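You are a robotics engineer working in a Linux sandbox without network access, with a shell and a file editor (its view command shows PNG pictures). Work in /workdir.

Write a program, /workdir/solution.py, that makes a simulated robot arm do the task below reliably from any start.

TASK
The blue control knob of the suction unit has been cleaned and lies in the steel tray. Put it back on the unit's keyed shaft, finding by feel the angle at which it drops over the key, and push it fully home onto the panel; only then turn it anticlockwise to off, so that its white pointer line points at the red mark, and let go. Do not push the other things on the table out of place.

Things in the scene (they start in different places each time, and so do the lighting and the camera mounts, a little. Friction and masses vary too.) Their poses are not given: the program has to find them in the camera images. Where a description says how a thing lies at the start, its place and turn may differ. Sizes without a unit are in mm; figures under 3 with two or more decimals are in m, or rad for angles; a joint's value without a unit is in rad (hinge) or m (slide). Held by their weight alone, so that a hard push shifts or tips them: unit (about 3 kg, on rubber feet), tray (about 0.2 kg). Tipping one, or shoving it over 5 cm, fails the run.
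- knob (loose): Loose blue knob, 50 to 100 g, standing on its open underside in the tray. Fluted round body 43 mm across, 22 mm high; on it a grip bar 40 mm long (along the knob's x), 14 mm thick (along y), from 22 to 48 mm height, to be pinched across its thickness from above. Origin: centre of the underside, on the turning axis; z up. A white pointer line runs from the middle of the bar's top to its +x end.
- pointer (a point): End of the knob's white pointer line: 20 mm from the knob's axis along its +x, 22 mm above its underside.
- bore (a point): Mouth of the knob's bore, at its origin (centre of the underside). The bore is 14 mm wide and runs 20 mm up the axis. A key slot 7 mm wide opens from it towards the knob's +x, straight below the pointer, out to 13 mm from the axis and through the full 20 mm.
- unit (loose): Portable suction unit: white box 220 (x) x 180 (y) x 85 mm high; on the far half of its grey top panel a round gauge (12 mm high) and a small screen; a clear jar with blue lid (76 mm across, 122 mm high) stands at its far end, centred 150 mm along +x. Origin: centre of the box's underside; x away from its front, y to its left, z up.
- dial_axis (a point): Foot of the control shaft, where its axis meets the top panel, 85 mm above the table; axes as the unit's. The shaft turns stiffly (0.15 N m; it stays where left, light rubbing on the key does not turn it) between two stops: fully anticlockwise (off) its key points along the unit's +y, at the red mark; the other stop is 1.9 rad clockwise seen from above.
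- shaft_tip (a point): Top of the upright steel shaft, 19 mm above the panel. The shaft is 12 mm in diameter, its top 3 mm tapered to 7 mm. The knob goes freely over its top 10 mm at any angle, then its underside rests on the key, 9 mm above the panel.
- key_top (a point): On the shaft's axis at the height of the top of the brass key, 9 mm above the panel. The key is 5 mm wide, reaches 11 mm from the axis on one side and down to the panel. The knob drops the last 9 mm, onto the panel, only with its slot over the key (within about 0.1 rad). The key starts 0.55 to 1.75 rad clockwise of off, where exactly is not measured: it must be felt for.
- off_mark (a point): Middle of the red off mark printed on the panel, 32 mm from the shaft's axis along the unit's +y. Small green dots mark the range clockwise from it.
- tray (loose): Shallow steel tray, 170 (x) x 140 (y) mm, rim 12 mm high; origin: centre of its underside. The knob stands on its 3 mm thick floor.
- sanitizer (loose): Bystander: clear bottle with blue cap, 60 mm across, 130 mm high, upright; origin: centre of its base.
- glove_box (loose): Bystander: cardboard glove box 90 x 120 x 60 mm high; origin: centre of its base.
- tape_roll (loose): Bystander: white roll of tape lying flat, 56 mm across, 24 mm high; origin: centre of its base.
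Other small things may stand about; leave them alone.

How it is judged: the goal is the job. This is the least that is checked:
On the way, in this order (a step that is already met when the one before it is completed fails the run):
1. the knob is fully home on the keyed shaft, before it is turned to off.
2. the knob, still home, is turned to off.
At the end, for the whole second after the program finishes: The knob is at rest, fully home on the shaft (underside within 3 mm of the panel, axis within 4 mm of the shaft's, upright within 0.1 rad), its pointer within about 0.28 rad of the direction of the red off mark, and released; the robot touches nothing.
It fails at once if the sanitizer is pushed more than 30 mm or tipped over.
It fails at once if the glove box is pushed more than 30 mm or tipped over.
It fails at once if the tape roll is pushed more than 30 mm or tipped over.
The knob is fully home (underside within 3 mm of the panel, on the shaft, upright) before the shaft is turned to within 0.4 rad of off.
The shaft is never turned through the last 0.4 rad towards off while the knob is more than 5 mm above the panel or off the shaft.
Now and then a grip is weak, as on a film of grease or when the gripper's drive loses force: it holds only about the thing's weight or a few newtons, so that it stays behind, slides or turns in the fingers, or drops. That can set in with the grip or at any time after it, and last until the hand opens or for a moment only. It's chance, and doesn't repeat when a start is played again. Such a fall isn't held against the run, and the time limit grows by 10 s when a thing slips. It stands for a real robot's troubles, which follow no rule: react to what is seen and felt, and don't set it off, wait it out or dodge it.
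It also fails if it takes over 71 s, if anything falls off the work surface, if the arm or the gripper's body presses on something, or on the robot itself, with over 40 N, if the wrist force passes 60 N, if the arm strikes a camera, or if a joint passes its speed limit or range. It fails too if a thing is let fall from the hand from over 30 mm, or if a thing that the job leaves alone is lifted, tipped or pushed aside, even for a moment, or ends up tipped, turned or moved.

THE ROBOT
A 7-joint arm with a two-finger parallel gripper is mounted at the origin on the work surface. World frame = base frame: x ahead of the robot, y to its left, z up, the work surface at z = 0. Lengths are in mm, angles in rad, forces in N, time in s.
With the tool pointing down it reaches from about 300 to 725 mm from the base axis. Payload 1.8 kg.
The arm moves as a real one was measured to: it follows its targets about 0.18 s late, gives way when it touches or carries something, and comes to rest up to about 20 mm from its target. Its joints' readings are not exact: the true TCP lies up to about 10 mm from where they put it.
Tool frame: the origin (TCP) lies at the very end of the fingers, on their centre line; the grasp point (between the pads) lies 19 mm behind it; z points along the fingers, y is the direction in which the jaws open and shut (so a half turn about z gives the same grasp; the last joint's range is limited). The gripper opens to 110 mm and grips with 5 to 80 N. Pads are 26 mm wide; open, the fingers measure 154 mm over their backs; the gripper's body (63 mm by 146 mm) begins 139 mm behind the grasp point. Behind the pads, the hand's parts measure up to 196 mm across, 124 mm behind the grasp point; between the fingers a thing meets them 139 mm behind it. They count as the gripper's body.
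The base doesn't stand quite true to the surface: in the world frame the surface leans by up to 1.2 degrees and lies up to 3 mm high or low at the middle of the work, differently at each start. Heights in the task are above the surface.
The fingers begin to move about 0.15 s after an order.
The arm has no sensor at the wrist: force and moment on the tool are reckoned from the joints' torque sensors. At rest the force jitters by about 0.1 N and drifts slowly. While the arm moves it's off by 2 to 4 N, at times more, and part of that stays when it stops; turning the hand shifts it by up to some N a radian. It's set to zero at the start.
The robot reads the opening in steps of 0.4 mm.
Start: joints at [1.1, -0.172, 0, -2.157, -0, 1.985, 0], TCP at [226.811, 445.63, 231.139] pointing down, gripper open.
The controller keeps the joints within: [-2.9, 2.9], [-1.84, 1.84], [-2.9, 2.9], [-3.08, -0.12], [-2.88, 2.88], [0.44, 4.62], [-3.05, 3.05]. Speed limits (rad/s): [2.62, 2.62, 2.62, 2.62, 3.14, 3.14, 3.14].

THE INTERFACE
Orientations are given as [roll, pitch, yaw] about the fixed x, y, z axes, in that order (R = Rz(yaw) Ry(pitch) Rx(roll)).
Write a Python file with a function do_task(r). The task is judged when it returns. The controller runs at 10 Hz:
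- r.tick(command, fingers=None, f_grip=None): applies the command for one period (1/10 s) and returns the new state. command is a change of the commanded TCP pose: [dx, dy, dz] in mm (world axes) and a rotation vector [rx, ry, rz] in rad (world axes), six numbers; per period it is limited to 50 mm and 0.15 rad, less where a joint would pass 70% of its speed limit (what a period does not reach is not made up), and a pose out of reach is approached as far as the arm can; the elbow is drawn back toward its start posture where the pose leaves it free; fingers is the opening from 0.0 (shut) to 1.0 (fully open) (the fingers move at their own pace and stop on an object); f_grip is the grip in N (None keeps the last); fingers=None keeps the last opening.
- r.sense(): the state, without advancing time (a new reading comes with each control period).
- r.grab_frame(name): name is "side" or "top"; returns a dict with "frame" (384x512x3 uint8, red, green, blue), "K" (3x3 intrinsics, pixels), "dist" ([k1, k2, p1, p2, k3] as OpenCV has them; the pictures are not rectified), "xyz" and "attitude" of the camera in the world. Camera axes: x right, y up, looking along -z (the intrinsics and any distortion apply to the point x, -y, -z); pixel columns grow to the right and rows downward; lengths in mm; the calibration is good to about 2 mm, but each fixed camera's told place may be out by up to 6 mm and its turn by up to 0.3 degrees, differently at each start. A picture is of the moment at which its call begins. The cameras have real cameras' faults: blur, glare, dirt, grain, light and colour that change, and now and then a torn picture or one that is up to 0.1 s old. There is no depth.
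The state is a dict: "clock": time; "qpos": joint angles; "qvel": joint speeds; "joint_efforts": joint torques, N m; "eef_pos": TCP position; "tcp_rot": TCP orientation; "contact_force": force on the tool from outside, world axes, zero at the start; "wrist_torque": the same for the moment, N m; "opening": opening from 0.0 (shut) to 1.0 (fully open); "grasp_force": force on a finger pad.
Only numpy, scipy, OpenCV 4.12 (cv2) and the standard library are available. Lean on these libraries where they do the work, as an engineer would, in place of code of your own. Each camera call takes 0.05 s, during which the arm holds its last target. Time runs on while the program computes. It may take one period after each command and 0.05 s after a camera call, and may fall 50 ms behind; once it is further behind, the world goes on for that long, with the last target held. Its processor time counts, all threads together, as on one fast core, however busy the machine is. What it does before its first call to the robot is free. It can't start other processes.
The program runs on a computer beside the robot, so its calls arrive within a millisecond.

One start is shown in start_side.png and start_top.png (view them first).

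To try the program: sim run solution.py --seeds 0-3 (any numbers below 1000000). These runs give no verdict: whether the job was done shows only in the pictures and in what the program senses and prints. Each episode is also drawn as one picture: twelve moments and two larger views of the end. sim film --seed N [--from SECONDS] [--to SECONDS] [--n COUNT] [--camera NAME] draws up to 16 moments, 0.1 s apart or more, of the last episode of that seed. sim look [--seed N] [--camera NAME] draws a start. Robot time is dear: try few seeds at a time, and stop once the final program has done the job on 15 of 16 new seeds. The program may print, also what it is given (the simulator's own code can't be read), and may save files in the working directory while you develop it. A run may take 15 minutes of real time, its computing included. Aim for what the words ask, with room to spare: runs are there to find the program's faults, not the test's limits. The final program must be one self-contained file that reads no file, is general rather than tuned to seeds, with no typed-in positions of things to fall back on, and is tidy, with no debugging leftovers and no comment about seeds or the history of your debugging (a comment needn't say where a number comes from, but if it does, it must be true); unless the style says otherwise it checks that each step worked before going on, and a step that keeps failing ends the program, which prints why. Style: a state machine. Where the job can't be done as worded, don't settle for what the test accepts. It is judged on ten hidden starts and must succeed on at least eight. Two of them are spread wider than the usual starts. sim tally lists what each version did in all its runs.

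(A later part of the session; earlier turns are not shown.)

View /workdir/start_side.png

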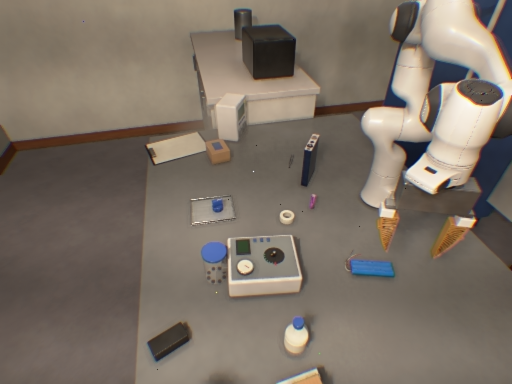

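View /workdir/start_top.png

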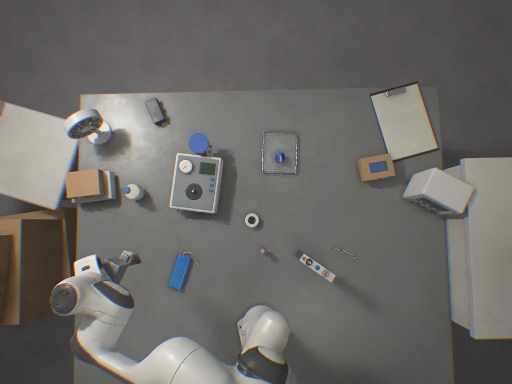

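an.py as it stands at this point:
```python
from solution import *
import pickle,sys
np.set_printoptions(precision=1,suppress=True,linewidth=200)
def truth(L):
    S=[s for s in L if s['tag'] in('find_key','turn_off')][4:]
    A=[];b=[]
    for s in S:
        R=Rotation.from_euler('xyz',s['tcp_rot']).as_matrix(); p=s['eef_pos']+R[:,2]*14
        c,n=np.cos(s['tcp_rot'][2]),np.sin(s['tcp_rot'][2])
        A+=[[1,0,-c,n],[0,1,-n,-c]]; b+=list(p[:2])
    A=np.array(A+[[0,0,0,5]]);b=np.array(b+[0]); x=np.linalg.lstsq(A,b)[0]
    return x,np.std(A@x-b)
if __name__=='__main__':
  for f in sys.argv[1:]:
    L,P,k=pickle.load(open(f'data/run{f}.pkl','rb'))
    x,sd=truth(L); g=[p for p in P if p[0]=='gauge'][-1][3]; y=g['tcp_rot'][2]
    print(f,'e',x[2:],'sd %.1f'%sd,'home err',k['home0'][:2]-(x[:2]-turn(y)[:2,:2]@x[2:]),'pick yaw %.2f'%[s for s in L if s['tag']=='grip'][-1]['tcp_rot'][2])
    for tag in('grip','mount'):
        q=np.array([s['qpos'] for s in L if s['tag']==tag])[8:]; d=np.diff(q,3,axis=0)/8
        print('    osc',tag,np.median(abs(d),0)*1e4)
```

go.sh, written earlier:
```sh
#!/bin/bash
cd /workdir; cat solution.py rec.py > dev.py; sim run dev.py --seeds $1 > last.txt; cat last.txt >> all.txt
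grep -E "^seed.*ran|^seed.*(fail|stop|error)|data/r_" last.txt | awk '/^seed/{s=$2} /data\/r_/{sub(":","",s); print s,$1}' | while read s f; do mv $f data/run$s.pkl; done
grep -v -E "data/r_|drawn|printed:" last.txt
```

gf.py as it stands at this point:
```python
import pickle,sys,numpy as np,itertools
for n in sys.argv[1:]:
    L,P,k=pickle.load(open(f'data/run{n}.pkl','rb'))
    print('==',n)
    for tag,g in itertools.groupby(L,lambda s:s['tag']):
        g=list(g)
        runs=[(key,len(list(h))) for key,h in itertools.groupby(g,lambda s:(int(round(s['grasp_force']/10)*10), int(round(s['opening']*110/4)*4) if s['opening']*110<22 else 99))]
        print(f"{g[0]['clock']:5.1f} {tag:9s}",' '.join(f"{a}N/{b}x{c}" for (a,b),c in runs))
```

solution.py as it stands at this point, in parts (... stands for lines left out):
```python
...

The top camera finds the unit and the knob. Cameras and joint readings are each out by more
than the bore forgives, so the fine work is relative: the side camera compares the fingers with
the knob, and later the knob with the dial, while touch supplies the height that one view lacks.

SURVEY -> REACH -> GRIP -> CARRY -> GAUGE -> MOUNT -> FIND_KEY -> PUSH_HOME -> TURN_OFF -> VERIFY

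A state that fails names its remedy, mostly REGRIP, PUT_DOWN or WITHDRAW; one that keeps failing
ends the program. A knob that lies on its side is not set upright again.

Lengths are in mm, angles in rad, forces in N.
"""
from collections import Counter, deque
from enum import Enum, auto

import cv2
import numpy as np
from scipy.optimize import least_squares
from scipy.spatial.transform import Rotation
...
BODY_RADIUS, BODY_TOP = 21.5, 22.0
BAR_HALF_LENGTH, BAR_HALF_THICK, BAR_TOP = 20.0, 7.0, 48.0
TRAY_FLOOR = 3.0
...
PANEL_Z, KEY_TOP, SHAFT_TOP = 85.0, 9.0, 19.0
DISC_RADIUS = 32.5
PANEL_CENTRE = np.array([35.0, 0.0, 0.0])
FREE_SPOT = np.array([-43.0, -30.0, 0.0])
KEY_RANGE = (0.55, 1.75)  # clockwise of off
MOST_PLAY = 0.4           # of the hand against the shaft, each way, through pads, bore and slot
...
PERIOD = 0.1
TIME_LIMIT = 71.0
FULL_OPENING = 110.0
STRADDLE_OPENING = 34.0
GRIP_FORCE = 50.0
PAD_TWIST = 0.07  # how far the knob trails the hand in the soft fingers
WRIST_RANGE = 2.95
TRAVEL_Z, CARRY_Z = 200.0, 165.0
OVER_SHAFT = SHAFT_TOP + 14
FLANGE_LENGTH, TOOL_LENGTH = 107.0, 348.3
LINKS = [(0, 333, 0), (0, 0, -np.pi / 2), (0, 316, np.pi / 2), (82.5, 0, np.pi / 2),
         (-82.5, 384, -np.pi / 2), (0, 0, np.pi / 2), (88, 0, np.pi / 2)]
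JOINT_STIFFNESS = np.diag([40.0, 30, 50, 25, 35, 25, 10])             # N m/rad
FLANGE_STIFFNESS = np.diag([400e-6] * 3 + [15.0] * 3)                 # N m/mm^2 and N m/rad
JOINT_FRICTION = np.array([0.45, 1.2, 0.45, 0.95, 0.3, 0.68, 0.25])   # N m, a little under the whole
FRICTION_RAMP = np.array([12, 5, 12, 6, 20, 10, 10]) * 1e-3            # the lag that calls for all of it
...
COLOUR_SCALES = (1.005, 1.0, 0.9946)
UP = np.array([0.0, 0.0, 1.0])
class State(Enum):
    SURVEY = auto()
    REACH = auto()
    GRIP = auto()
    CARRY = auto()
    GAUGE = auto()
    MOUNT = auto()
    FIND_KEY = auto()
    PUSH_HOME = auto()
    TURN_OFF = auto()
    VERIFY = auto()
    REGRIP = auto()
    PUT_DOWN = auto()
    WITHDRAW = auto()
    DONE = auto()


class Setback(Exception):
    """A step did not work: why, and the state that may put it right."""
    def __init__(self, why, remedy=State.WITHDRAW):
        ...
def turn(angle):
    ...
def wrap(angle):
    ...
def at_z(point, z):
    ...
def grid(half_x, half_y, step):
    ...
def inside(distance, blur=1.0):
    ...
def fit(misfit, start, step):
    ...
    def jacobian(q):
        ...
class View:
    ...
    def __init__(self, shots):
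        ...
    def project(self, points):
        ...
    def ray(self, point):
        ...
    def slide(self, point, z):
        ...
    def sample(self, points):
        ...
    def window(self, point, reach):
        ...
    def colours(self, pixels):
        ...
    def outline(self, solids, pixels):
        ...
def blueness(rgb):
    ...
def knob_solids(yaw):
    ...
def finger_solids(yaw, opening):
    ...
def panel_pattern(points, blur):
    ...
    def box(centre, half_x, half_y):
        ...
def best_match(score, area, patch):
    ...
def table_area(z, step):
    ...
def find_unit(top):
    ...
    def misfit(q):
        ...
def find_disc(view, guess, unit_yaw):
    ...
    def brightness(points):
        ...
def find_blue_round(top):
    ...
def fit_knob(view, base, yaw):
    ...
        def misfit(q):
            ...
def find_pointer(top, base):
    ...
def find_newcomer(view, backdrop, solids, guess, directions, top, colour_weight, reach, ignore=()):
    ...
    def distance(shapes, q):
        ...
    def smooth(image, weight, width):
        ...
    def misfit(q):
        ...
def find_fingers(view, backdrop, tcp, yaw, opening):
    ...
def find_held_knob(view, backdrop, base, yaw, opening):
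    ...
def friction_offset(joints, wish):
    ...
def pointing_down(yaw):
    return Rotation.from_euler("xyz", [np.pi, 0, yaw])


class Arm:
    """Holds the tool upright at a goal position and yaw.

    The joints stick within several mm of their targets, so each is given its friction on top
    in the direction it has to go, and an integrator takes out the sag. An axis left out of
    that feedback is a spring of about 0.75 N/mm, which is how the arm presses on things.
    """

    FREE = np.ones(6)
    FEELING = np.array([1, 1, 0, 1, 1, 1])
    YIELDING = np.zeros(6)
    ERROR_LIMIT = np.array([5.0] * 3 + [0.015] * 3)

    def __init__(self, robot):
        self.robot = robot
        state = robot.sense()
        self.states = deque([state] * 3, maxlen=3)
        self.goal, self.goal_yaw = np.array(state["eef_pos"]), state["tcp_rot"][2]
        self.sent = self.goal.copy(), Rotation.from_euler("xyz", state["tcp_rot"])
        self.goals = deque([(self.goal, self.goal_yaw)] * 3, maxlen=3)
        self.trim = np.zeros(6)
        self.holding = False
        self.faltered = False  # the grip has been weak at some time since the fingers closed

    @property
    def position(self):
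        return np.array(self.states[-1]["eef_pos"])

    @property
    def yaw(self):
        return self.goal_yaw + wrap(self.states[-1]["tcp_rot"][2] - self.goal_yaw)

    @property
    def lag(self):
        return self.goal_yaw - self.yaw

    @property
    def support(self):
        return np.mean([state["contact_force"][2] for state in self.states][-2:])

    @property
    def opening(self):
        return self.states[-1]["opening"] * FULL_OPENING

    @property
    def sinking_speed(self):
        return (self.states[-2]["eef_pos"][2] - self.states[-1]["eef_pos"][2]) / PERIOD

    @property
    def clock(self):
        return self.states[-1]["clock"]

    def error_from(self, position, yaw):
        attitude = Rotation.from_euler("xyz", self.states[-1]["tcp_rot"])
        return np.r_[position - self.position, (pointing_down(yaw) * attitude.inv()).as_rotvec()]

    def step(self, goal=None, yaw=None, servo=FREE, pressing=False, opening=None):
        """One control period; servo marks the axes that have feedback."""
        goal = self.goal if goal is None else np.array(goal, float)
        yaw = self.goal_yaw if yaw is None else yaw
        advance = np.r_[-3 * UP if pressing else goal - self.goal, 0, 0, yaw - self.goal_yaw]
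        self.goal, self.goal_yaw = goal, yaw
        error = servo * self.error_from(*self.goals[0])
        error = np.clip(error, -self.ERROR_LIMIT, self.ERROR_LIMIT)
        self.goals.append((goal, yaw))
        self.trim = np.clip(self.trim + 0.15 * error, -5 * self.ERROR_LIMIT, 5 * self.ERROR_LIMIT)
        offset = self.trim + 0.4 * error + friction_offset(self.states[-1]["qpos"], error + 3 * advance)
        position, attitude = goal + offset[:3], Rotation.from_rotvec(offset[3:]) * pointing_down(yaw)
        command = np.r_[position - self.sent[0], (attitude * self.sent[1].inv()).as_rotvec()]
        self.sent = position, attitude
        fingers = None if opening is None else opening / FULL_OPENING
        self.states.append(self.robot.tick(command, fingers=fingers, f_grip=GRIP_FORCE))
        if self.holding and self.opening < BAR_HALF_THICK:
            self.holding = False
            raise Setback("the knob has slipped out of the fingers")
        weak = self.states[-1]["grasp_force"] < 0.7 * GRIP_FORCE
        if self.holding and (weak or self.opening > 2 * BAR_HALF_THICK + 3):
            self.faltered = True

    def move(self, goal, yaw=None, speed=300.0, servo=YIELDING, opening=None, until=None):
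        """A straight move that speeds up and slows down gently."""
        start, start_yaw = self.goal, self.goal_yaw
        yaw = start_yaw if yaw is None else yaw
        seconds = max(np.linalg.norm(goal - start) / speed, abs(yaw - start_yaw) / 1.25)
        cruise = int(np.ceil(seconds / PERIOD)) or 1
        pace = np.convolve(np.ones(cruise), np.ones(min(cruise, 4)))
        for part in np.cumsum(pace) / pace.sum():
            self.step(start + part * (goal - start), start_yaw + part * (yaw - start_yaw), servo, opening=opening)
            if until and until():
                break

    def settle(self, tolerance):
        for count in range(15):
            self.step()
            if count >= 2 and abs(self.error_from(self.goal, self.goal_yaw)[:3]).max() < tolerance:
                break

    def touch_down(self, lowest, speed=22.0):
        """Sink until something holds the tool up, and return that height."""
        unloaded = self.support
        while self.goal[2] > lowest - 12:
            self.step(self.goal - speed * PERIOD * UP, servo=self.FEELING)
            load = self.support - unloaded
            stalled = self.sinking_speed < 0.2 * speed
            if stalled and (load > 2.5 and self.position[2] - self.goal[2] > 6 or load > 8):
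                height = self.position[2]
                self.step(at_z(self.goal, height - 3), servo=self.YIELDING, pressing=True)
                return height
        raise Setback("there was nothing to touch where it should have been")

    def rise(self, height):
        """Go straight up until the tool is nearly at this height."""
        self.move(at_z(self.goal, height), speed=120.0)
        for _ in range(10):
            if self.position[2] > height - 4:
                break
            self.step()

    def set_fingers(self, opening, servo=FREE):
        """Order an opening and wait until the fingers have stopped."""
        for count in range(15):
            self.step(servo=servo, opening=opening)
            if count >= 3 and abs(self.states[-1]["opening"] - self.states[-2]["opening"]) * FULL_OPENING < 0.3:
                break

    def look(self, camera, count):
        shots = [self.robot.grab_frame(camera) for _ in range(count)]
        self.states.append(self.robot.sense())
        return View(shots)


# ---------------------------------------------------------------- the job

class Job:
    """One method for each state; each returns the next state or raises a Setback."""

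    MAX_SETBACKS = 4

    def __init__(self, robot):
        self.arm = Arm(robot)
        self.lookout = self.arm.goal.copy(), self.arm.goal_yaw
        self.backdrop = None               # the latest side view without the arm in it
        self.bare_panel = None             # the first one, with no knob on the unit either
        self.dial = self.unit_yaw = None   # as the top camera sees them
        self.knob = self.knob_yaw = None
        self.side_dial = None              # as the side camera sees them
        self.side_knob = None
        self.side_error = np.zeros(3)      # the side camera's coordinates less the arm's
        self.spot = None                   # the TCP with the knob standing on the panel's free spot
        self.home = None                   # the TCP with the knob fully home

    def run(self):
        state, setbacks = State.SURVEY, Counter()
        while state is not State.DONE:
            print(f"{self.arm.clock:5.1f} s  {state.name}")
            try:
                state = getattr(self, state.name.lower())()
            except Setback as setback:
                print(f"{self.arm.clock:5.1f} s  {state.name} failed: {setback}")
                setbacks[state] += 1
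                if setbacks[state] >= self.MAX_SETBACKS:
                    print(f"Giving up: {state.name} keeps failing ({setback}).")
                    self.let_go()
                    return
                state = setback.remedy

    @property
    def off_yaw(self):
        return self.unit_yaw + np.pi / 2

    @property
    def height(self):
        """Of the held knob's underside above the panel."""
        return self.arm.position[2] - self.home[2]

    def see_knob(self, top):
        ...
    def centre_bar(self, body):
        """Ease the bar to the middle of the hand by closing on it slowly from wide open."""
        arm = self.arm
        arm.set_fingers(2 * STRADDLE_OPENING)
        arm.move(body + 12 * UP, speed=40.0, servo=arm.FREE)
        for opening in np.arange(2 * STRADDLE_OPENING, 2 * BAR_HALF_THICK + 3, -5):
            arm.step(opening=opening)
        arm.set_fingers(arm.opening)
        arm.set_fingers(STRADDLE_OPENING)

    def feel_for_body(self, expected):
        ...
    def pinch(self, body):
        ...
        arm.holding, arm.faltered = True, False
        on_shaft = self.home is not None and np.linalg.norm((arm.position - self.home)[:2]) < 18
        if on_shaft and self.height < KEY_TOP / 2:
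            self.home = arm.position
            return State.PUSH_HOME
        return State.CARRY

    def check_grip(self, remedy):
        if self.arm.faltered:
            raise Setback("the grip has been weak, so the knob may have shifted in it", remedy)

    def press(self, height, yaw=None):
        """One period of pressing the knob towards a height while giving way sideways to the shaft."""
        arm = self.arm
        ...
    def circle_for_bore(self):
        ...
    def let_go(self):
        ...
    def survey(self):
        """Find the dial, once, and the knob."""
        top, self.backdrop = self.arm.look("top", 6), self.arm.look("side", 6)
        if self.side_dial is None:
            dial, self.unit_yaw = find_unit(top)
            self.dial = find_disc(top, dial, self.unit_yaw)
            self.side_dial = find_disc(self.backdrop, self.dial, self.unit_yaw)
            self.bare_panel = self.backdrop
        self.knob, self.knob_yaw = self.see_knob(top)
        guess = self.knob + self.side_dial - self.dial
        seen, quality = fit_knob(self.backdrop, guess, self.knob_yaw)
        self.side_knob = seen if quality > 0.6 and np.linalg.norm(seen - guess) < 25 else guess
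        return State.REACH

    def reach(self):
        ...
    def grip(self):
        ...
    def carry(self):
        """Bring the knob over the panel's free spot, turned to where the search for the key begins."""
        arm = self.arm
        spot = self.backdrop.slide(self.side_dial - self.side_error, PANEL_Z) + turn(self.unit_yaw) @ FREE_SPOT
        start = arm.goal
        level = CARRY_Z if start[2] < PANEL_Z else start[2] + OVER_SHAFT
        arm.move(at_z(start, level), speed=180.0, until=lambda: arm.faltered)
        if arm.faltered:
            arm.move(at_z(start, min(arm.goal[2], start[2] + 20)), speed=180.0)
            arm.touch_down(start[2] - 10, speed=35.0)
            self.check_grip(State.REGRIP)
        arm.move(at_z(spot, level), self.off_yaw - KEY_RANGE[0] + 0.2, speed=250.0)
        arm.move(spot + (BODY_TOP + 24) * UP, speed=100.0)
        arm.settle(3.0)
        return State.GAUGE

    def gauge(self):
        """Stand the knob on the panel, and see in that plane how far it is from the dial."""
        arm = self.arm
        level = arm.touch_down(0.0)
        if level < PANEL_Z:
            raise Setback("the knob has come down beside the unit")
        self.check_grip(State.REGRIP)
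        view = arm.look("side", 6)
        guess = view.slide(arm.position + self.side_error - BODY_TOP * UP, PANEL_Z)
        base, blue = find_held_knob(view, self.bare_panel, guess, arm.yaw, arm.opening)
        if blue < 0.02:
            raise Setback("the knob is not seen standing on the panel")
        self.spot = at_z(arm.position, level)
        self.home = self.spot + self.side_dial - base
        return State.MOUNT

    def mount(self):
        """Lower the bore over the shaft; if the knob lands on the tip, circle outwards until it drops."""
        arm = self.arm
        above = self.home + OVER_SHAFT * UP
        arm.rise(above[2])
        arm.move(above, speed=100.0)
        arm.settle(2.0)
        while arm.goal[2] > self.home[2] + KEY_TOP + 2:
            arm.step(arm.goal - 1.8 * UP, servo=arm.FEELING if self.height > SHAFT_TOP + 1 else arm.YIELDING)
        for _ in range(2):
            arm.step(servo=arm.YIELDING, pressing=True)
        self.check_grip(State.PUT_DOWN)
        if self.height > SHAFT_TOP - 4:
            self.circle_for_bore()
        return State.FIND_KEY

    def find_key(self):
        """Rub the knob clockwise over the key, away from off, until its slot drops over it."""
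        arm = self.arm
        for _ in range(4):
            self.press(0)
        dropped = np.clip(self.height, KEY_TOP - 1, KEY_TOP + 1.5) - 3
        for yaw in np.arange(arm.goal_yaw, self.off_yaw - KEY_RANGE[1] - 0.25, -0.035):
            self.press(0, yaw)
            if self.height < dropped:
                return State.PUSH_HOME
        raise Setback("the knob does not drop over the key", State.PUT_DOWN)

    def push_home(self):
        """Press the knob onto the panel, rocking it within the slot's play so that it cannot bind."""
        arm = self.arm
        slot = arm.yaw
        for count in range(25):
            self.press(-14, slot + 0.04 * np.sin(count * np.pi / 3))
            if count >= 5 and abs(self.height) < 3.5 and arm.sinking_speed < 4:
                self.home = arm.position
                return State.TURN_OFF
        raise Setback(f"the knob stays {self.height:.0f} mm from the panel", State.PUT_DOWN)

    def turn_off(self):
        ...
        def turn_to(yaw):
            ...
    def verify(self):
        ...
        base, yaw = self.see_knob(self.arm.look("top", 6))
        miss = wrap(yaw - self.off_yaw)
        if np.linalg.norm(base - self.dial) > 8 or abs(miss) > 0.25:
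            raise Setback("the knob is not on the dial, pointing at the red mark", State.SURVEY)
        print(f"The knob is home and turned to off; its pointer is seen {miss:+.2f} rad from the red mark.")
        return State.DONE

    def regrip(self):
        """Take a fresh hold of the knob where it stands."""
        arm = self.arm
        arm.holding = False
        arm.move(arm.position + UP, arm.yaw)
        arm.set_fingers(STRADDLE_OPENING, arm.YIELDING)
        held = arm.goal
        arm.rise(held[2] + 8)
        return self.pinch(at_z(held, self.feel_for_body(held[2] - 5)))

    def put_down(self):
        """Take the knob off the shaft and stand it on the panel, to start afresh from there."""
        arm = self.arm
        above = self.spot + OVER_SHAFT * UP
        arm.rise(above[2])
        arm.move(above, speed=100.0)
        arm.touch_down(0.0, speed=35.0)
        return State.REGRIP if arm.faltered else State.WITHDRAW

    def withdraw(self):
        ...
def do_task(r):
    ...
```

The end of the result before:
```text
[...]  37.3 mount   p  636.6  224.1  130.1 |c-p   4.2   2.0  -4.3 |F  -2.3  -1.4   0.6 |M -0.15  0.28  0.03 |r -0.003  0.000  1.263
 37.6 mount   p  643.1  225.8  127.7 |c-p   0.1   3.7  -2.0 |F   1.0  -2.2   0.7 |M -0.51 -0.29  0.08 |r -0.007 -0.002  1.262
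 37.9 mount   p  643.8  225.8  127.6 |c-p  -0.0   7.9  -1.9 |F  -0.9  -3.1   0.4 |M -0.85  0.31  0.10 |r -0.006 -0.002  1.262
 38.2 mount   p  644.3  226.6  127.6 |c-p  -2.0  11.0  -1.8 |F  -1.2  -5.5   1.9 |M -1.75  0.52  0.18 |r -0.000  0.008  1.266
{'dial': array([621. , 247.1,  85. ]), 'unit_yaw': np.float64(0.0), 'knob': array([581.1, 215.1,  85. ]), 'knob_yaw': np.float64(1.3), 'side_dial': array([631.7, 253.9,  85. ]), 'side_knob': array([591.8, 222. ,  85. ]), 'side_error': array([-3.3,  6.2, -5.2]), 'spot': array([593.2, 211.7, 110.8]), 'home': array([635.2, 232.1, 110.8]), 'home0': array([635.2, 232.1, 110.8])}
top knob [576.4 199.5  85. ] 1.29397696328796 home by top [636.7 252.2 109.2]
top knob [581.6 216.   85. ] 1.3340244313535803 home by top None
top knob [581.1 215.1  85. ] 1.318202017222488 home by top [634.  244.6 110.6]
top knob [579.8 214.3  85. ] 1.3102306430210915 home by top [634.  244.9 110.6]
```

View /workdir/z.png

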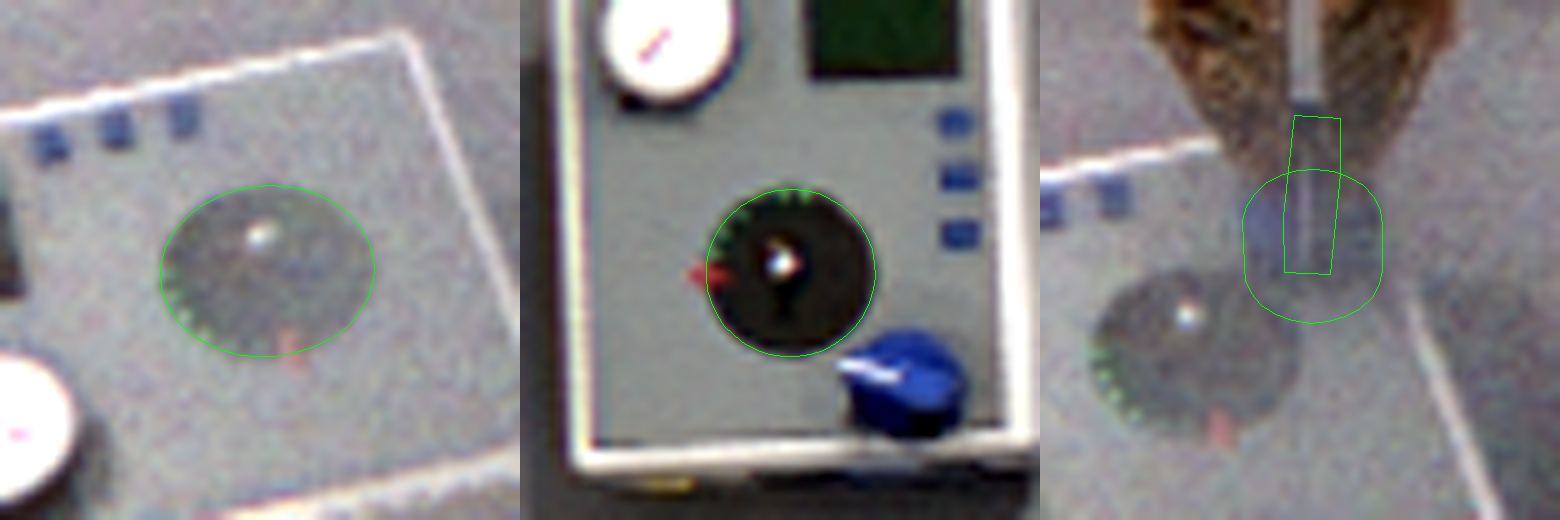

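```bash
cd /workdir && cp prev17.py solution.py && python3 - <<'E'
exec(open('ed.py').read())
rep("    REGRIP = auto()\n","    SIGHT = auto()\n    REGRIP = auto()\n")
rep('''A state that fails names its remedy, mostly REGRIP, PUT_DOWN or WITHDRAW; one that keeps failing
ends the program. A knob that lies on its side is not set upright again.
''','''A state that fails names its remedy, mostly SIGHT, REGRIP, PUT_DOWN or WITHDRAW; one that keeps
failing ends the program. A knob that lies on its side is not set upright again.
''')
rep('''    @property
    def height(self):
''','''    @property
    def search_yaw(self):
        """Where the search for the key begins: just anticlockwise of anywhere it can be."""
        return self.off_yaw - KEY_RANGE[0] + 0.2

    @property
    def height(self):
''')
rep("self.off_yaw - KEY_RANGE[0] + 0.2, speed=250.0","self.search_yaw, speed=250.0")
rep('''    def check_grip(self, remedy):
''','''    def stand_knob(self):
        """Lower the held knob until it stands on the panel."""
        level = self.arm.touch_down(0.0)
        if level < PANEL_Z:
            raise Setback("the knob has come down beside the unit")
        self.spot = at_z(self.arm.position, level)

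    def check_grip(self, remedy):
''')
rep('''        level = arm.touch_down(0.0)
        if level < PANEL_Z:
            raise Setback("the knob has come down beside the unit")
        self.check_grip(State.REGRIP)
''','''        self.stand_knob()
        self.check_grip(State.REGRIP)
''')
rep('''        if blue < 0.02:
            raise Setback("the knob is not seen standing on the panel")
        self.spot = at_z(arm.position, level)
''','''        if blue < 0.12:
            raise Setback("the side camera does not show the knob clearly", State.SIGHT)
''')
rep('''    def regrip(self):
''','''    def sight(self):
        """Leave the knob standing, see from above how far it is from the dial, and take it as before."""
        arm = self.arm
        self.let_go()
        arm.move(*self.lookout, speed=400.0)
        base, yaw = self.see_knob(arm.look("top", 6))
        astray = np.linalg.norm(base - self.dial - turn(self.unit_yaw) @ FREE_SPOT)
        if astray > 30 or abs(wrap(yaw - self.search_yaw)) > 0.4:
            raise Setback("the knob does not stand as it should have been left", State.SURVEY)
        self.home = self.spot + self.dial - base
        arm.move(at_z(self.spot, TRAVEL_Z), self.search_yaw, speed=400.0)
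        arm.move(self.spot + 40 * UP, speed=150.0)
        arm.settle(2.0)
        self.pinch(self.spot - UP)
        return State.MOUNT

    def regrip(self):
''')
rep('''        arm.move(above, speed=100.0)
        arm.touch_down(0.0, speed=35.0)
        return State.REGRIP if arm.faltered else State.WITHDRAW
''','''        arm.move(above, self.search_yaw, speed=100.0)
        self.stand_knob()
        return State.REGRIP if arm.faltered else State.SIGHT
''')
rep('''        guess = self.knob + self.side_dial - self.dial
''','''        if np.linalg.norm(self.knob - self.dial) > 8:
            self.home = None
        guess = self.knob + self.side_dial - self.dial
''')
rep("        for opening in np.arange(2 * STRADDLE_OPENING","        for opening in np.arange(2 * STRADDLE_OPENING")
done()
E
cat > inj2.py <<'E'

_gauge=Job.gauge
def _g(self):
    s=_gauge(self); print('         side home',self.home.round(1))
    if self.arm.clock<22: raise Setback('forced',State.SIGHT)
    return s
Job.gauge=_g
_sight=Job.sight
def _s(self):
    s=_sight(self); print('         top home',self.home.round(1),'regrip at',(self.arm.position-self.spot).round(1)); return s
Job.sight=_s
_fk=Job.find_key
def _f(self):
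    print('         landed',(self.arm.position-self.home).round(1)); return _fk(self)
Job.find_key=_f
E
sed 's/cat solution.py rec.py/cat solution.py inj2.py rec.py/' go.sh > go2.sh; chmod +x go2.sh; ./go2.sh 207,134,201,204 | grep -v -E "s  (SURVEY|REACH|GRIP|CARRY|PUSH_HOME|TURN_OFF|VERIFY)$"; python3 an.py 207 134 201 204 | grep -v osc
```

```text
seed 207: ran (61.93 s, 1.43 s of it while the program computed)
  peaks (forces smoothed over 0.04 s; joint_speed as a share of its limit): {'wrist_N': 10.41, 'joint_speed': 0.32}
     15.3 s  GAUGE
     17.0 s  GAUGE failed: the side camera does not show the knob clearly
     17.0 s  SIGHT
             top home [636.7 251.9 108.9] regrip at [-1.6  0.7  1.5]
     25.2 s  MOUNT
     28.7 s  MOUNT failed: the grip has been weak, so the knob may have shifted in it
     28.7 s  PUT_DOWN
     32.4 s  REGRIP
     36.9 s  GAUGE
     38.6 s  GAUGE failed: the side camera does not show the knob clearly
     38.6 s  SIGHT
             top home [635.3 250.8 109.2] regrip at [-1.5 -0.   1.1]
     46.8 s  MOUNT
     50.3 s  FIND_KEY
             landed [ 1.6  0.2 10.8]
    The knob was felt to go home and turn to off; no time is left to look.
seed 134: ran (74.47 s, 1.57 s of it while the program computed)
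  peaks (forces smoothed over 0.04 s; joint_speed as a share of its limit): {'wrist_N': 13.06, 'joint_speed': 0.53}
     15.0 s  GAUGE
     17.0 s  GAUGE failed: the side camera does not show the knob clearly
     17.0 s  SIGHT
             top home [ 469.7 -283.1  103.1] regrip at [-1.   1.2  1.3]
     27.0 s  MOUNT
     30.3 s  MOUNT failed: the grip has been weak, so the knob may have shifted in it
     30.3 s  PUT_DOWN
     33.3 s  REGRIP
     37.9 s  GAUGE
     39.6 s  GAUGE failed: the grip has been weak, so the knob may have shifted in it
     39.6 s  REGRIP
     44.2 s  CARRY failed: the grip has been weak, so the knob may have shifted in it
     44.2 s  REGRIP
     48.4 s  GAUGE
     50.4 s  GAUGE failed: the side camera does not show the knob clearly
     50.4 s  SIGHT
             top home [ 469.6 -279.1  102.4] regrip at [-1.3  0.9  1.1]
     60.6 s  MOUNT
     63.9 s  FIND_KEY
             landed [ 0.7  1.3 10.9]
    The knob was felt to go home and turn to off; no time is left to look.
seed 201: ran (51.32 s, 1.02 s of it while the program computed)
  peaks (forces smoothed over 0.04 s; joint_speed as a share of its limit): {'wrist_N': 10.7, 'joint_speed': 0.35}
     14.8 s  GAUGE
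             side home [607.6 161.6 107.1]
     16.6 s  GAUGE failed: forced
     16.6 s  SIGHT
             top home [607.6 163.2 107.1] regrip at [-0.8 -0.5  1.8]
     25.1 s  MOUNT
     28.5 s  MOUNT failed: the grip has been weak, so the knob may have shifted in it
     28.5 s  PUT_DOWN
     31.7 s  REGRIP
     36.5 s  GAUGE
             side home [606.5 159.7 107.1]
     38.3 s  MOUNT
     41.9 s  FIND_KEY
             landed [-0.1  0.  10.7]
    The knob is home and turned to off; its pointer is seen +0.13 rad from the red mark.
seed 204: ran (43.2 s, 1.2 s of it while the program computed)
  peaks (forces smoothed over 0.04 s; joint_speed as a share of its limit): {'wrist_N': 9.38, 'joint_speed': 0.38}
     14.5 s  GAUGE
             side home [598.5 324.3 112.6]
     16.1 s  GAUGE failed: forced
     16.1 s  SIGHT
             top home [595.7 324.1 112.6] regrip at [-1.  -0.7  1.7]
     23.9 s  MOUNT
     27.4 s  FIND_KEY
             landed [ 1.   0.6 11.9]
     30.1 s  TURN_OFF failed: the grip has been weak, so the knob may have shifted in it
     30.1 s  REGRIP
    The knob is home and turned to off; its pointer is seen +0.01 rad from the red mark.
4 run
207 e [-3.9  0.3] sd 0.8 home err [-3.4 -0.1] pick yaw -1.79
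134 e [-8.7  0. ] sd 0.8 home err [-2.7 -1.4] pick yaw -1.54
201 e [0.5 0. ] sd 0.2 home err [-1.  -0.8] pick yaw -1.79
204 e [-0.  -0.1] sd 0.4 home err [-2.  -0.3] pick yaw 1.68
```

```bash
cd /workdir && python3 gf.py 207 134 201 204 | grep -v -E "reach|verify"; sim tally | tail -3
```

```text
== 207
  5.7 grip      0N/99x46 50N/12x2
 10.5 carry     50N/12x49
 15.4 gauge     50N/12x14
 17.4 sight     50N/12x2 0N/20x1 0N/99x71 50N/12x2
 25.3 mount     20N/12x35
 28.8 put_down  20N/12x37
 32.5 regrip    20N/12x2 0N/20x1 0N/99x30 50N/12x2
 36.0 carry     50N/12x10
 37.0 gauge     50N/12x14
 38.9 sight     50N/12x2 0N/20x1 0N/99x72 50N/12x2
 46.9 mount     50N/12x35
 50.4 find_key  50N/12x31
 53.5 push_home 50N/12x6
 54.1 turn_off  50N/12x51
== 134
  5.6 grip      0N/99x45 50N/12x2
 10.3 carry     50N/12x48
 15.1 gauge     50N/12x17
 17.4 sight     50N/12x2 0N/20x1 0N/99x89 50N/12x2
 27.1 mount     50N/12x23 30N/12x1 10N/12x1 50N/12x8
 30.4 put_down  50N/12x30
 33.4 regrip    50N/12x2 0N/20x1 0N/99x33 50N/12x2
 37.2 carry     50N/12x8
 38.0 gauge     50N/12x16 30N/12x1
 39.7 regrip    20N/12x2 0N/99x32 50N/12x2
 43.3 carry     0N/12x7 0N/16x2 0N/20x1
 44.3 regrip    0N/20x2 0N/99x30 50N/12x2
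 47.7 carry     50N/12x8
 48.5 gauge     50N/12x17
 50.8 sight     50N/12x2 0N/20x1 0N/99x90 50N/12x2
 60.7 mount     50N/12x33
 64.0 find_key  50N/12x24
 66.4 push_home 50N/12x6
 67.0 turn_off  50N/12x48
== 201
  5.2 grip      0N/99x46 50N/12x2
 10.0 carry     50N/12x49
 14.9 gauge     50N/12x15
 16.9 sight     50N/12x2 0N/20x1 0N/99x74 50N/12x2
 25.2 mount     50N/12x7 10N/12x1 40N/12x1 50N/12x25
 28.6 put_down  50N/12x32
 31.8 regrip    50N/12x2 0N/20x1 0N/99x33 50N/12x2
 35.6 carry     50N/12x10
 36.6 gauge     50N/12x15
 38.6 mount     50N/12x34
 42.0 find_key  50N/12x5
 42.5 push_home 50N/12x6
 43.1 turn_off  50N/12x36
== 204
  5.4 grip      0N/99x46 50N/12x2
 10.2 carry     50N/12x44
 14.6 gauge     50N/12x13
 16.4 sight     50N/12x2 0N/20x1 0N/99x67 50N/12x2
 24.0 mount     50N/12x35
 27.5 find_key  20N/12x20
 29.5 push_home 20N/12x1 50N/12x5
 30.1 turn_off  50N/12x1
 30.2 regrip    50N/12x2 0N/20x1 0N/99x30 50N/12x2
 33.7 push_home 50N/12x6
 34.3 turn_off  50N/12x45
version 18, dev.py: 1 runs, on seeds 207; peak wrist force 7 N, highest fall 0 mm, largest shift of a thing to be left alone 0 mm
version 19, dev.py: 4 runs, on seeds 134,201,204,207; peak wrist force 13 N, highest fall 0 mm, largest shift of a thing to be left alone 0 mm
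The program as it stands hasn't run.
```

```bash
cd /workdir && python3 - <<'E'
import pickle,itertools
for n in (207,134,201):
    L,P,k=pickle.load(open(f'data/run{n}.pkl','rb'))
    print(n,[round(list(g)[-1]['eef_pos'][2]-k['home0'][2],1) for t,g in itertools.groupby(L,lambda s:s['tag']) if t=='mount'])
exec(open('ed.py').read())
rep('''        self.check_grip(State.PUT_DOWN)
        if self.height > SHAFT_TOP - 4:
            self.circle_for_bore()
''','''        if self.height > SHAFT_TOP - 4:
            self.check_grip(State.PUT_DOWN)
            self.circle_for_bore()
''')
done()
E
./goi.sh 110,113,207 | grep -v -E "s  (SURVEY|REACH|GRIP|CARRY|PUSH_HOME|TURN_OFF|VERIFY)$"
```

```text
207 [np.float64(10.6), np.float64(10.8)]
134 [np.float64(15.0), np.float64(10.9)]
201 [np.float64(15.7), np.float64(10.7)]
seed 110: stopped at 71.00 s: out of time (71.0 s, 1.07 s of it while the program computed)
  peaks (forces smoothed over 0.04 s; joint_speed as a share of its limit): {'wrist_N': 9.88, 'joint_speed': 0.5}
    FAULT miss-8
     16.2 s  GAUGE
     18.1 s  MOUNT
     25.4 s  MOUNT failed: the bore does not go over the shaft
     25.4 s  PUT_DOWN
     28.7 s  SIGHT
     38.3 s  MOUNT
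     41.7 s  FIND_KEY
     47.6 s  PUSH_HOME failed: the knob stays 4 mm from the panel
     47.6 s  PUT_DOWN
     51.4 s  SIGHT
     61.3 s  MOUNT
     64.7 s  FIND_KEY
     70.6 s  PUSH_HOME failed: the knob stays 4 mm from the panel
     70.6 s  PUT_DOWN
seed 113: ran (34.08 s, 0.68 s of it while the program computed)
  peaks (forces smoothed over 0.04 s; joint_speed as a share of its limit): {'wrist_N': 9.51, 'joint_speed': 0.37}
    FAULT weak_mount
     13.1 s  GAUGE
     14.8 s  MOUNT
     19.0 s  FIND_KEY
     21.0 s  TURN_OFF failed: the grip has been weak, so the knob may have shifted in it
     21.0 s  REGRIP
    The knob is home and turned to off; its pointer is seen +0.04 rad from the red mark.
seed 207: ran (45.76 s, 0.56 s of it while the program computed)
  peaks (forces smoothed over 0.04 s; joint_speed as a share of its limit): {'wrist_N': 9.6, 'joint_speed': 0.33}
    FAULT none
     14.9 s  GAUGE
     16.6 s  GAUGE failed: the side camera does not show the knob clearly
     16.6 s  SIGHT
     24.6 s  MOUNT
     28.1 s  FIND_KEY
     31.9 s  TURN_OFF failed: the grip has been weak, so the knob may have shifted in it
     31.9 s  REGRIP
    The knob is home and turned to off; its pointer is seen +0.00 rad from the red mark.
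3 run
```

```bash
cd /workdir && python3 - <<'E'
import pickle,itertools,glob,re,numpy as np
out=[]
for f in sorted(glob.glob('data/run*.pkl'),key=lambda f:int(re.findall(r'\d+',f)[0])):
    L,P,k=pickle.load(open(f,'rb'))
    G=[(t,list(g)) for t,g in itertools.groupby(L,lambda s:s['tag'])]
    if 'home0' not in k: continue
    i=max(j for j,(t,g) in enumerate(G) if t=='mount')
    if i+2<len(G) and G[i+2][0]=='push_home': out.append(f"{f[8:-4]}{'S' if G[i-1][0]=='sight' else ''}:{G[i+2][1][-1]['eef_pos'][2]-k['home0'][2]:.1f}")
print(' '.join(out))
E
grep -n -i "time\|r_" last.txt | head -5; ls -t data | head -4
```

```text
11:1.7 12:1.6 13:0.6 14:1.6 15:-0.2 16:1.0 17:1.7 18:2.1 19:2.1 20:1.0 102:1.3 103:1.0 104:0.9 105:0.8 106:1.9 107:0.9 108:2.6 109:0.9 110S:3.6 111:0.8 112:0.9 113:0.5 114:0.9 124:0.5 134S:2.0 143:2.4 201:2.0 204S:-0.9 207S:-1.6
1:seed 110: stopped at 71.00 s: out of time (71.0 s, 1.07 s of it while the program computed)
25:    data/r_353899166.pkl
45:    data/r_384523452.pkl
67:    data/r_422717722.pkl
run110.pkl
run207.pkl
run113.pkl
run134.pkl
```

```bash
cd /workdir && python3 - <<'E'
import pickle,itertools,glob,re,numpy as np
out=[]
for f in sorted(glob.glob('data/run*.pkl'),key=lambda f:int(re.findall(r'\d+',f)[0])):
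    L,P,k=pickle.load(open(f,'rb'))
    G=[(t,list(g)) for t,g in itertools.groupby(L,lambda s:s['tag'])]
    if 'home0' not in k: continue
    i=max(j for j,(t,g) in enumerate(G) if t=='mount')
    if i+2<len(G) and G[i+2][0]=='push_home':
        z=[s['eef_pos'][2] for s in G[i+1][1]]; z0=z[3]; zh=G[i+2][1][-1]['eef_pos'][2]
        out.append(f"{f[8:-4]}: key {z0-k['home0'][2]:.1f} sweepmin {min(z[3:-2] or [z0])-z0:.1f} max {max(z[3:])-z0:.1f} drop {z0-zh:.1f}")
print('\n'.join(out))
E
```

```text
11: key 9.9 sweepmin -0.7 max 0.0 drop 8.3
12: key 9.7 sweepmin -0.6 max 0.0 drop 8.1
13: key 9.3 sweepmin -0.5 max 0.0 drop 8.7
14: key 10.0 sweepmin -0.8 max 0.0 drop 8.4
15: key 9.3 sweepmin -1.1 max 0.0 drop 9.5
16: key 9.3 sweepmin -0.5 max 0.0 drop 8.4
17: key 10.2 sweepmin -0.9 max 0.0 drop 8.5
18: key 10.2 sweepmin -0.7 max 0.1 drop 8.1
19: key 10.4 sweepmin -0.6 max 0.0 drop 8.3
20: key 9.2 sweepmin -0.2 max 0.0 drop 8.1
102: key 10.0 sweepmin -0.3 max 0.1 drop 8.8
103: key 9.7 sweepmin -0.8 max 0.0 drop 8.7
104: key 9.7 sweepmin -1.0 max 0.0 drop 8.8
105: key 9.4 sweepmin -0.6 max 0.0 drop 8.6
106: key 9.2 sweepmin -0.3 max 0.0 drop 7.3
107: key 9.1 sweepmin -0.5 max 0.0 drop 8.3
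108: key 10.6 sweepmin -0.3 max 0.0 drop 8.0
109: key 9.1 sweepmin -0.5 max 0.0 drop 8.2
110: key 12.1 sweepmin -0.6 max 0.0 drop 8.5
111: key 9.4 sweepmin -0.6 max 0.0 drop 8.6
112: key 9.8 sweepmin -0.3 max 0.1 drop 8.9
113: key 9.4 sweepmin -0.5 max 0.0 drop 9.0
114: key 9.3 sweepmin -0.5 max 0.0 drop 8.4
124: key 9.3 sweepmin -0.5 max 0.0 drop 8.8
134: key 10.5 sweepmin -0.5 max 0.0 drop 8.5
143: key 10.5 sweepmin -0.6 max 0.0 drop 8.1
201: key 4.1 sweepmin 0.0 max 0.0 drop 2.1
204: key 8.1 sweepmin -0.3 max 0.1 drop 9.0
207: key 7.4 sweepmin -0.1 max 0.4 drop 9.0
```

```bash
cd /workdir && python3 - <<'E'
exec(open('ed.py').read())
rep('''        self.home = self.spot + self.dial - base
        arm.move(at_z(self.spot, TRAVEL_Z)''','''        arm.move(at_z(self.spot, TRAVEL_Z)''')
rep('''        self.pinch(self.spot - UP)
''','''        self.pinch(self.spot - UP)
        self.home = at_z(self.spot + self.dial - base, arm.position[2])
''')
rep('''        dropped = np.clip(self.height, KEY_TOP - 1, KEY_TOP + 1.5) - 3
''','''        # The key's top is a nearer measure of the panel's height than the free spot.
        self.home = self.home + np.clip(self.height - KEY_TOP, 0, 4) * UP
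        dropped = np.clip(self.height, KEY_TOP - 1, KEY_TOP) - 3
''')
rep("abs(self.height) < 3.5 and arm.sinking_speed < 4","self.height < 3 and arm.sinking_speed < 4")
rep('''just anticlockwise of anywhere it can be."""
        return self.off_yaw - KEY_RANGE[0] + 0.2''','''just anticlockwise of anywhere it can be."""
        return self.off_yaw - KEY_RANGE[0] + 0.1''')
done()
E
awk 'length>120{print FNR": "length}' solution.py
./goi.sh 110,201 | grep -v -E "s  (SURVEY|REACH|GRIP|CARRY|VERIFY)$"
```

```text
seed 110: ran (55.69 s, 0.79 s of it while the program computed)
  peaks (forces smoothed over 0.04 s; joint_speed as a share of its limit): {'wrist_N': 12.58, 'joint_speed': 0.5}
    FAULT miss-8
     15.8 s  GAUGE
     17.7 s  MOUNT
     25.1 s  MOUNT failed: the bore does not go over the shaft
     25.1 s  PUT_DOWN
     28.4 s  SIGHT
     37.9 s  MOUNT
     41.3 s  FIND_KEY
     44.5 s  PUSH_HOME
     45.1 s  TURN_OFF
    The knob is home and turned to off; its pointer is seen +0.03 rad from the red mark.
seed 201: ran (40.76 s, 1.26 s of it while the program computed)
  peaks (forces smoothed over 0.04 s; joint_speed as a share of its limit): {'wrist_N': 10.48, 'joint_speed': 0.35}
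    FAULT none
     11.2 s  CARRY failed: the grip has been weak, so the knob may have shifted in it
     11.2 s  REGRIP
     19.5 s  GAUGE
     20.8 s  GAUGE failed: the grip has been weak, so the knob may have shifted in it
     20.8 s  REGRIP
     25.6 s  GAUGE
     27.4 s  MOUNT
     31.1 s  FIND_KEY
     31.6 s  PUSH_HOME
     32.2 s  TURN_OFF
    The knob is home and turned to off; its pointer is seen +0.07 rad from the red mark.
2 run
```

```bash
cd /workdir && sim run solution.py --seeds 220-227 > f2.txt; grep -v -E "s  (SURVEY|REACH|GRIP|CARRY|GAUGE|MOUNT|FIND_KEY|PUSH_HOME|TURN_OFF|VERIFY)$|printed:|drawn" f2.txt | sed 's/peaks (.*limit)://'
```

```text
seed 220: ran (32.87 s, 0.97 s of it while the program computed)
   {'wrist_N': 10.39, 'joint_speed': 0.49}
    The knob is home and turned to off; its pointer is seen -0.00 rad from the red mark.
seed 221: ran (34.29 s, 0.99 s of it while the program computed)
   {'wrist_N': 9.32, 'joint_speed': 0.36}
     10.4 s  CARRY failed: the grip has been weak, so the knob may have shifted in it
     10.4 s  REGRIP
    The knob is home and turned to off; its pointer is seen +0.01 rad from the red mark.
seed 222: ran (36.78 s, 0.97 s of it while the program computed)
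   {'wrist_N': 11.54, 'joint_speed': 0.48}
     11.2 s  CARRY failed: the grip has been weak, so the knob may have shifted in it
     11.2 s  REGRIP
    The knob is home and turned to off; its pointer is seen +0.03 rad from the red mark.
seed 223: ran (36.82 s, 1.02 s of it while the program computed)
   {'wrist_N': 11.15, 'joint_speed': 0.36}
     10.3 s  CARRY failed: the grip has been weak, so the knob may have shifted in it
     10.3 s  REGRIP
    The knob is home and turned to off; its pointer is seen -0.06 rad from the red mark.
seed 224: ran (32.74 s, 1.04 s of it while the program computed)
   {'wrist_N': 10.79, 'joint_speed': 0.57}
    The knob is home and turned to off; its pointer is seen -0.03 rad from the red mark.
seed 225: ran (32.97 s, 1.07 s of it while the program computed)
   {'wrist_N': 10.11, 'joint_speed': 0.54}
    The knob is home and turned to off; its pointer is seen +0.05 rad from the red mark.
seed 226: ran (29.44 s, 1.04 s of it while the program computed)
   {'wrist_N': 9.96, 'joint_speed': 0.4}
    The knob is home and turned to off; its pointer is seen +0.03 rad from the red mark.
seed 227: ran (31.27 s, 0.97 s of it while the program computed)
   {'wrist_N': 9.54, 'joint_speed': 0.53}
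    The knob is home and turned to off; its pointer is seen +0.07 rad from the red mark.
8 run
```

```bash
cd /workdir && sim run solution.py --seeds 228-235 > f3.txt; grep -v -E "s  (SURVEY|REACH|GRIP|CARRY|GAUGE|MOUNT|FIND_KEY|PUSH_HOME|TURN_OFF|VERIFY)$|printed:|drawn" f3.txt | sed 's/peaks (.*limit)://'; sim tally | tail -4
python3 - <<'E'
import cv2,numpy as np,re
fs=re.findall(r'picture: (\S+)',open('f2.txt').read()+open('f3.txt').read())
ims=[]
for f in fs:
    im=cv2.imread(f)[675:,:600]
    c=cv2.resize(im[110:290,120:480],None,fx=1.35,fy=1.35,interpolation=cv2.INTER_CUBIC)
    cv2.putText(c,f[-7:-4],(4,18),0,.6,(0,255,255),2); ims.append(c)
cv2.imwrite('z.png',np.vstack([np.hstack(ims[i:i+4]) for i in range(0,16,4)]))
E
```

View /workdir/z.png

```text
seed 228: ran (35.08 s, 0.98 s of it while the program computed)
   {'wrist_N': 10.78, 'joint_speed': 0.35}
     12.6 s  CARRY failed: the grip has been weak, so the knob may have shifted in it
     12.6 s  REGRIP
    The knob is home and turned to off; its pointer is seen +0.11 rad from the red mark.
seed 229: ran (41.76 s, 1.06 s of it while the program computed)
   {'wrist_N': 10.85, 'joint_speed': 0.34}
     11.8 s  CARRY failed: the grip has been weak, so the knob may have shifted in it
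     11.8 s  REGRIP
    The knob is home and turned to off; its pointer is seen +0.07 rad from the red mark.
seed 230: ran (31.29 s, 0.99 s of it while the program computed)
   {'wrist_N': 11.86, 'joint_speed': 0.41}
    The knob is home and turned to off; its pointer is seen -0.01 rad from the red mark.
seed 231: ran (32.54 s, 1.04 s of it while the program computed)
   {'wrist_N': 11.42, 'joint_speed': 0.47}
    The knob is home and turned to off; its pointer is seen +0.07 rad from the red mark.
seed 232: ran (31.27 s, 0.97 s of it while the program computed)
   {'wrist_N': 11.43, 'joint_speed': 0.44}
    The knob is home and turned to off; its pointer is seen +0.09 rad from the red mark.
seed 233: ran (32.67 s, 0.87 s of it while the program computed)
   {'wrist_N': 10.98, 'joint_speed': 0.5}
    The knob is home and turned to off; its pointer is seen +0.07 rad from the red mark.
seed 234: ran (33.37 s, 0.97 s of it while the program computed)
   {'wrist_N': 10.39, 'joint_speed': 0.3}
    The knob is home and turned to off; its pointer is seen -0.05 rad from the red mark.
seed 235: ran (31.36 s, 1.06 s of it while the program computed)
   {'wrist_N': 11.36, 'joint_speed': 0.48}
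    The knob is home and turned to off; its pointer is seen -0.02 rad from the red mark.
8 run
version 19, dev.py: 4 runs, on seeds 134,201,204,207; peak wrist force 13 N, highest fall 0 mm, largest shift of a thing to be left alone 0 mm
version 20, dev.py: 3 runs, on seeds 110,113,207; peak wrist force 10 N, highest fall 0 mm, largest shift of a thing to be left alone 0 mm
version 21, dev.py: 2 runs, on seeds 110,201; peak wrist force 13 N, highest fall 0 mm, largest shift of a thing to be left alone 0 mm
version 22, solution.py as it stands: 16 runs, on seeds 220-235; peak wrist force 12 N, highest fall 0 mm, largest shift of a thing to be left alone 0 mm
```

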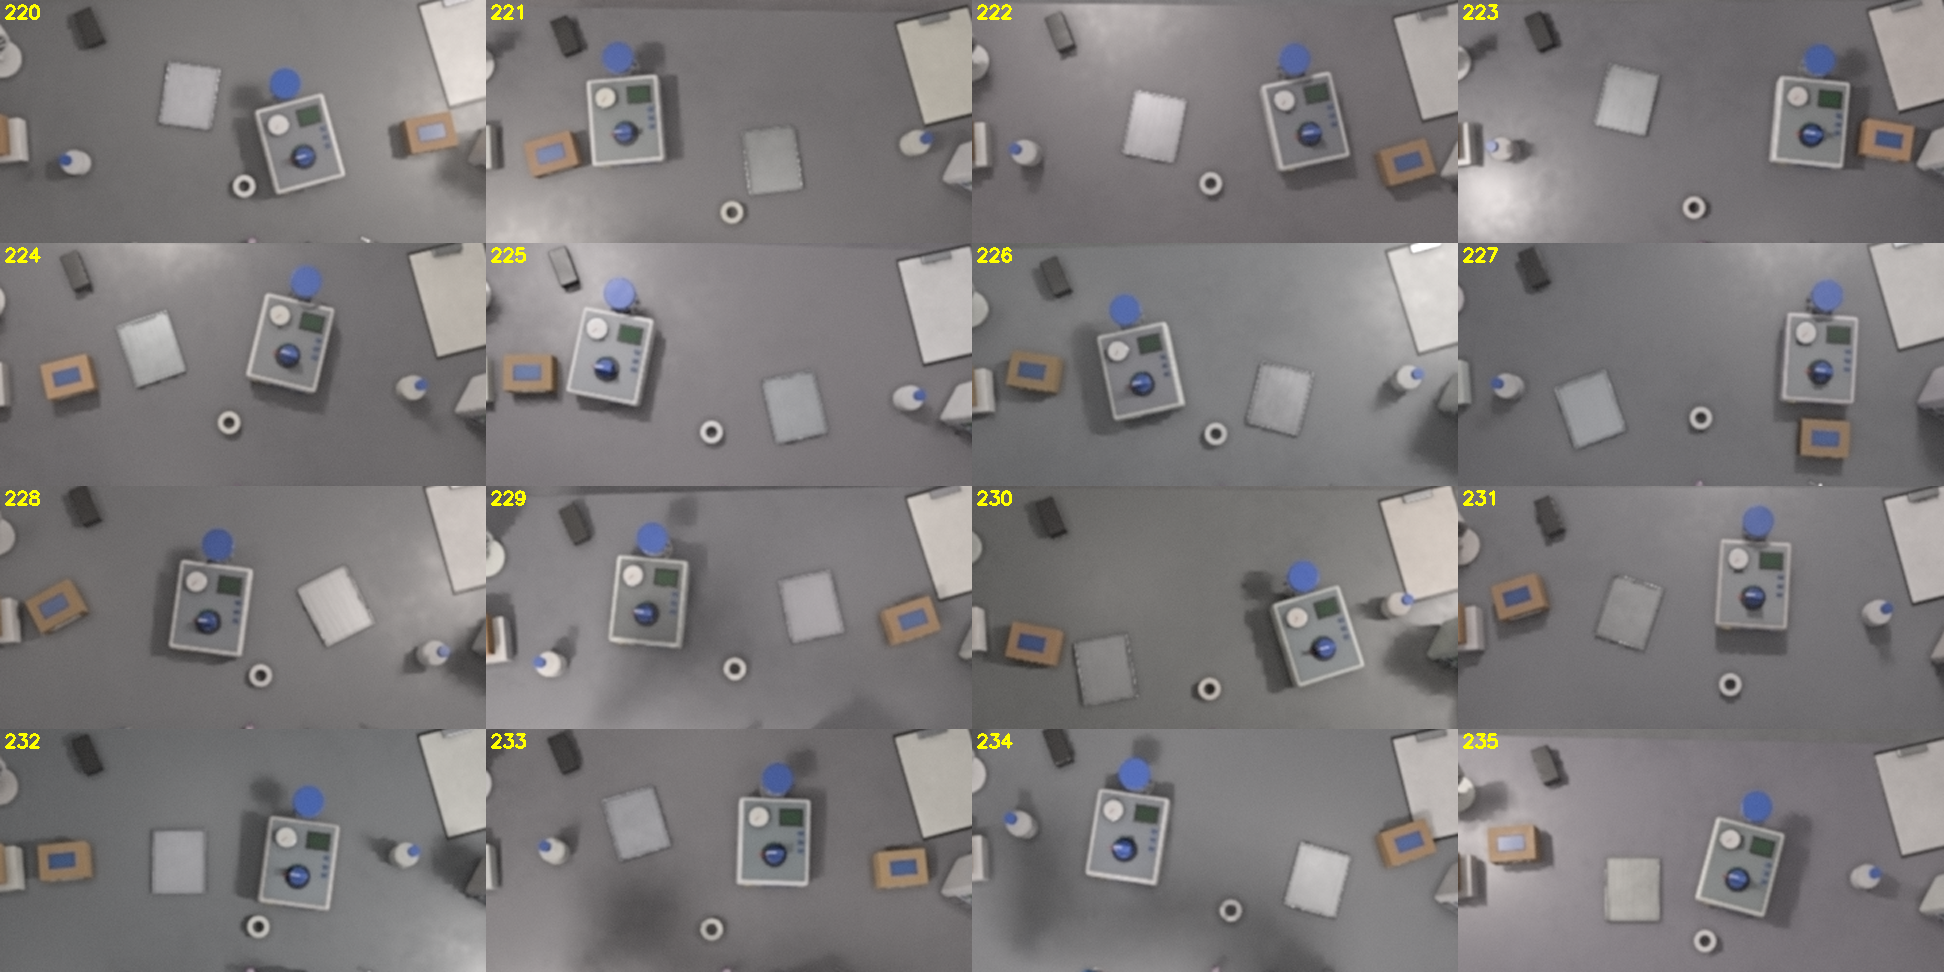

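```bash
cd /workdir && grep -n -i -E "seed|open\(|pickle|debug|todo|dither" solution.py; sed -n 1,22p solution.py
```

```text
"""Put the suction unit's knob back on its keyed shaft and turn it to off.

The top camera finds the unit and the knob. Cameras and joint readings are each out by more
than the bore forgives, so the fine work is relative: the side camera compares the fingers with
the knob, and later the knob with the dial, while touch supplies the height that one view lacks.

SURVEY -> REACH -> GRIP -> CARRY -> GAUGE -> MOUNT -> FIND_KEY -> PUSH_HOME -> TURN_OFF -> VERIFY

A state that fails names its remedy, mostly SIGHT, REGRIP, PUT_DOWN or WITHDRAW; one that keeps
failing ends the program. A knob that lies on its side is not set upright again.

Lengths are in mm, angles in rad, forces in N.
"""
from collections import Counter, deque
from enum import Enum, auto

import cv2
import numpy as np
from scipy.optimize import least_squares
from scipy.spatial.transform import Rotation

cv2.setNumThreads(1)
```

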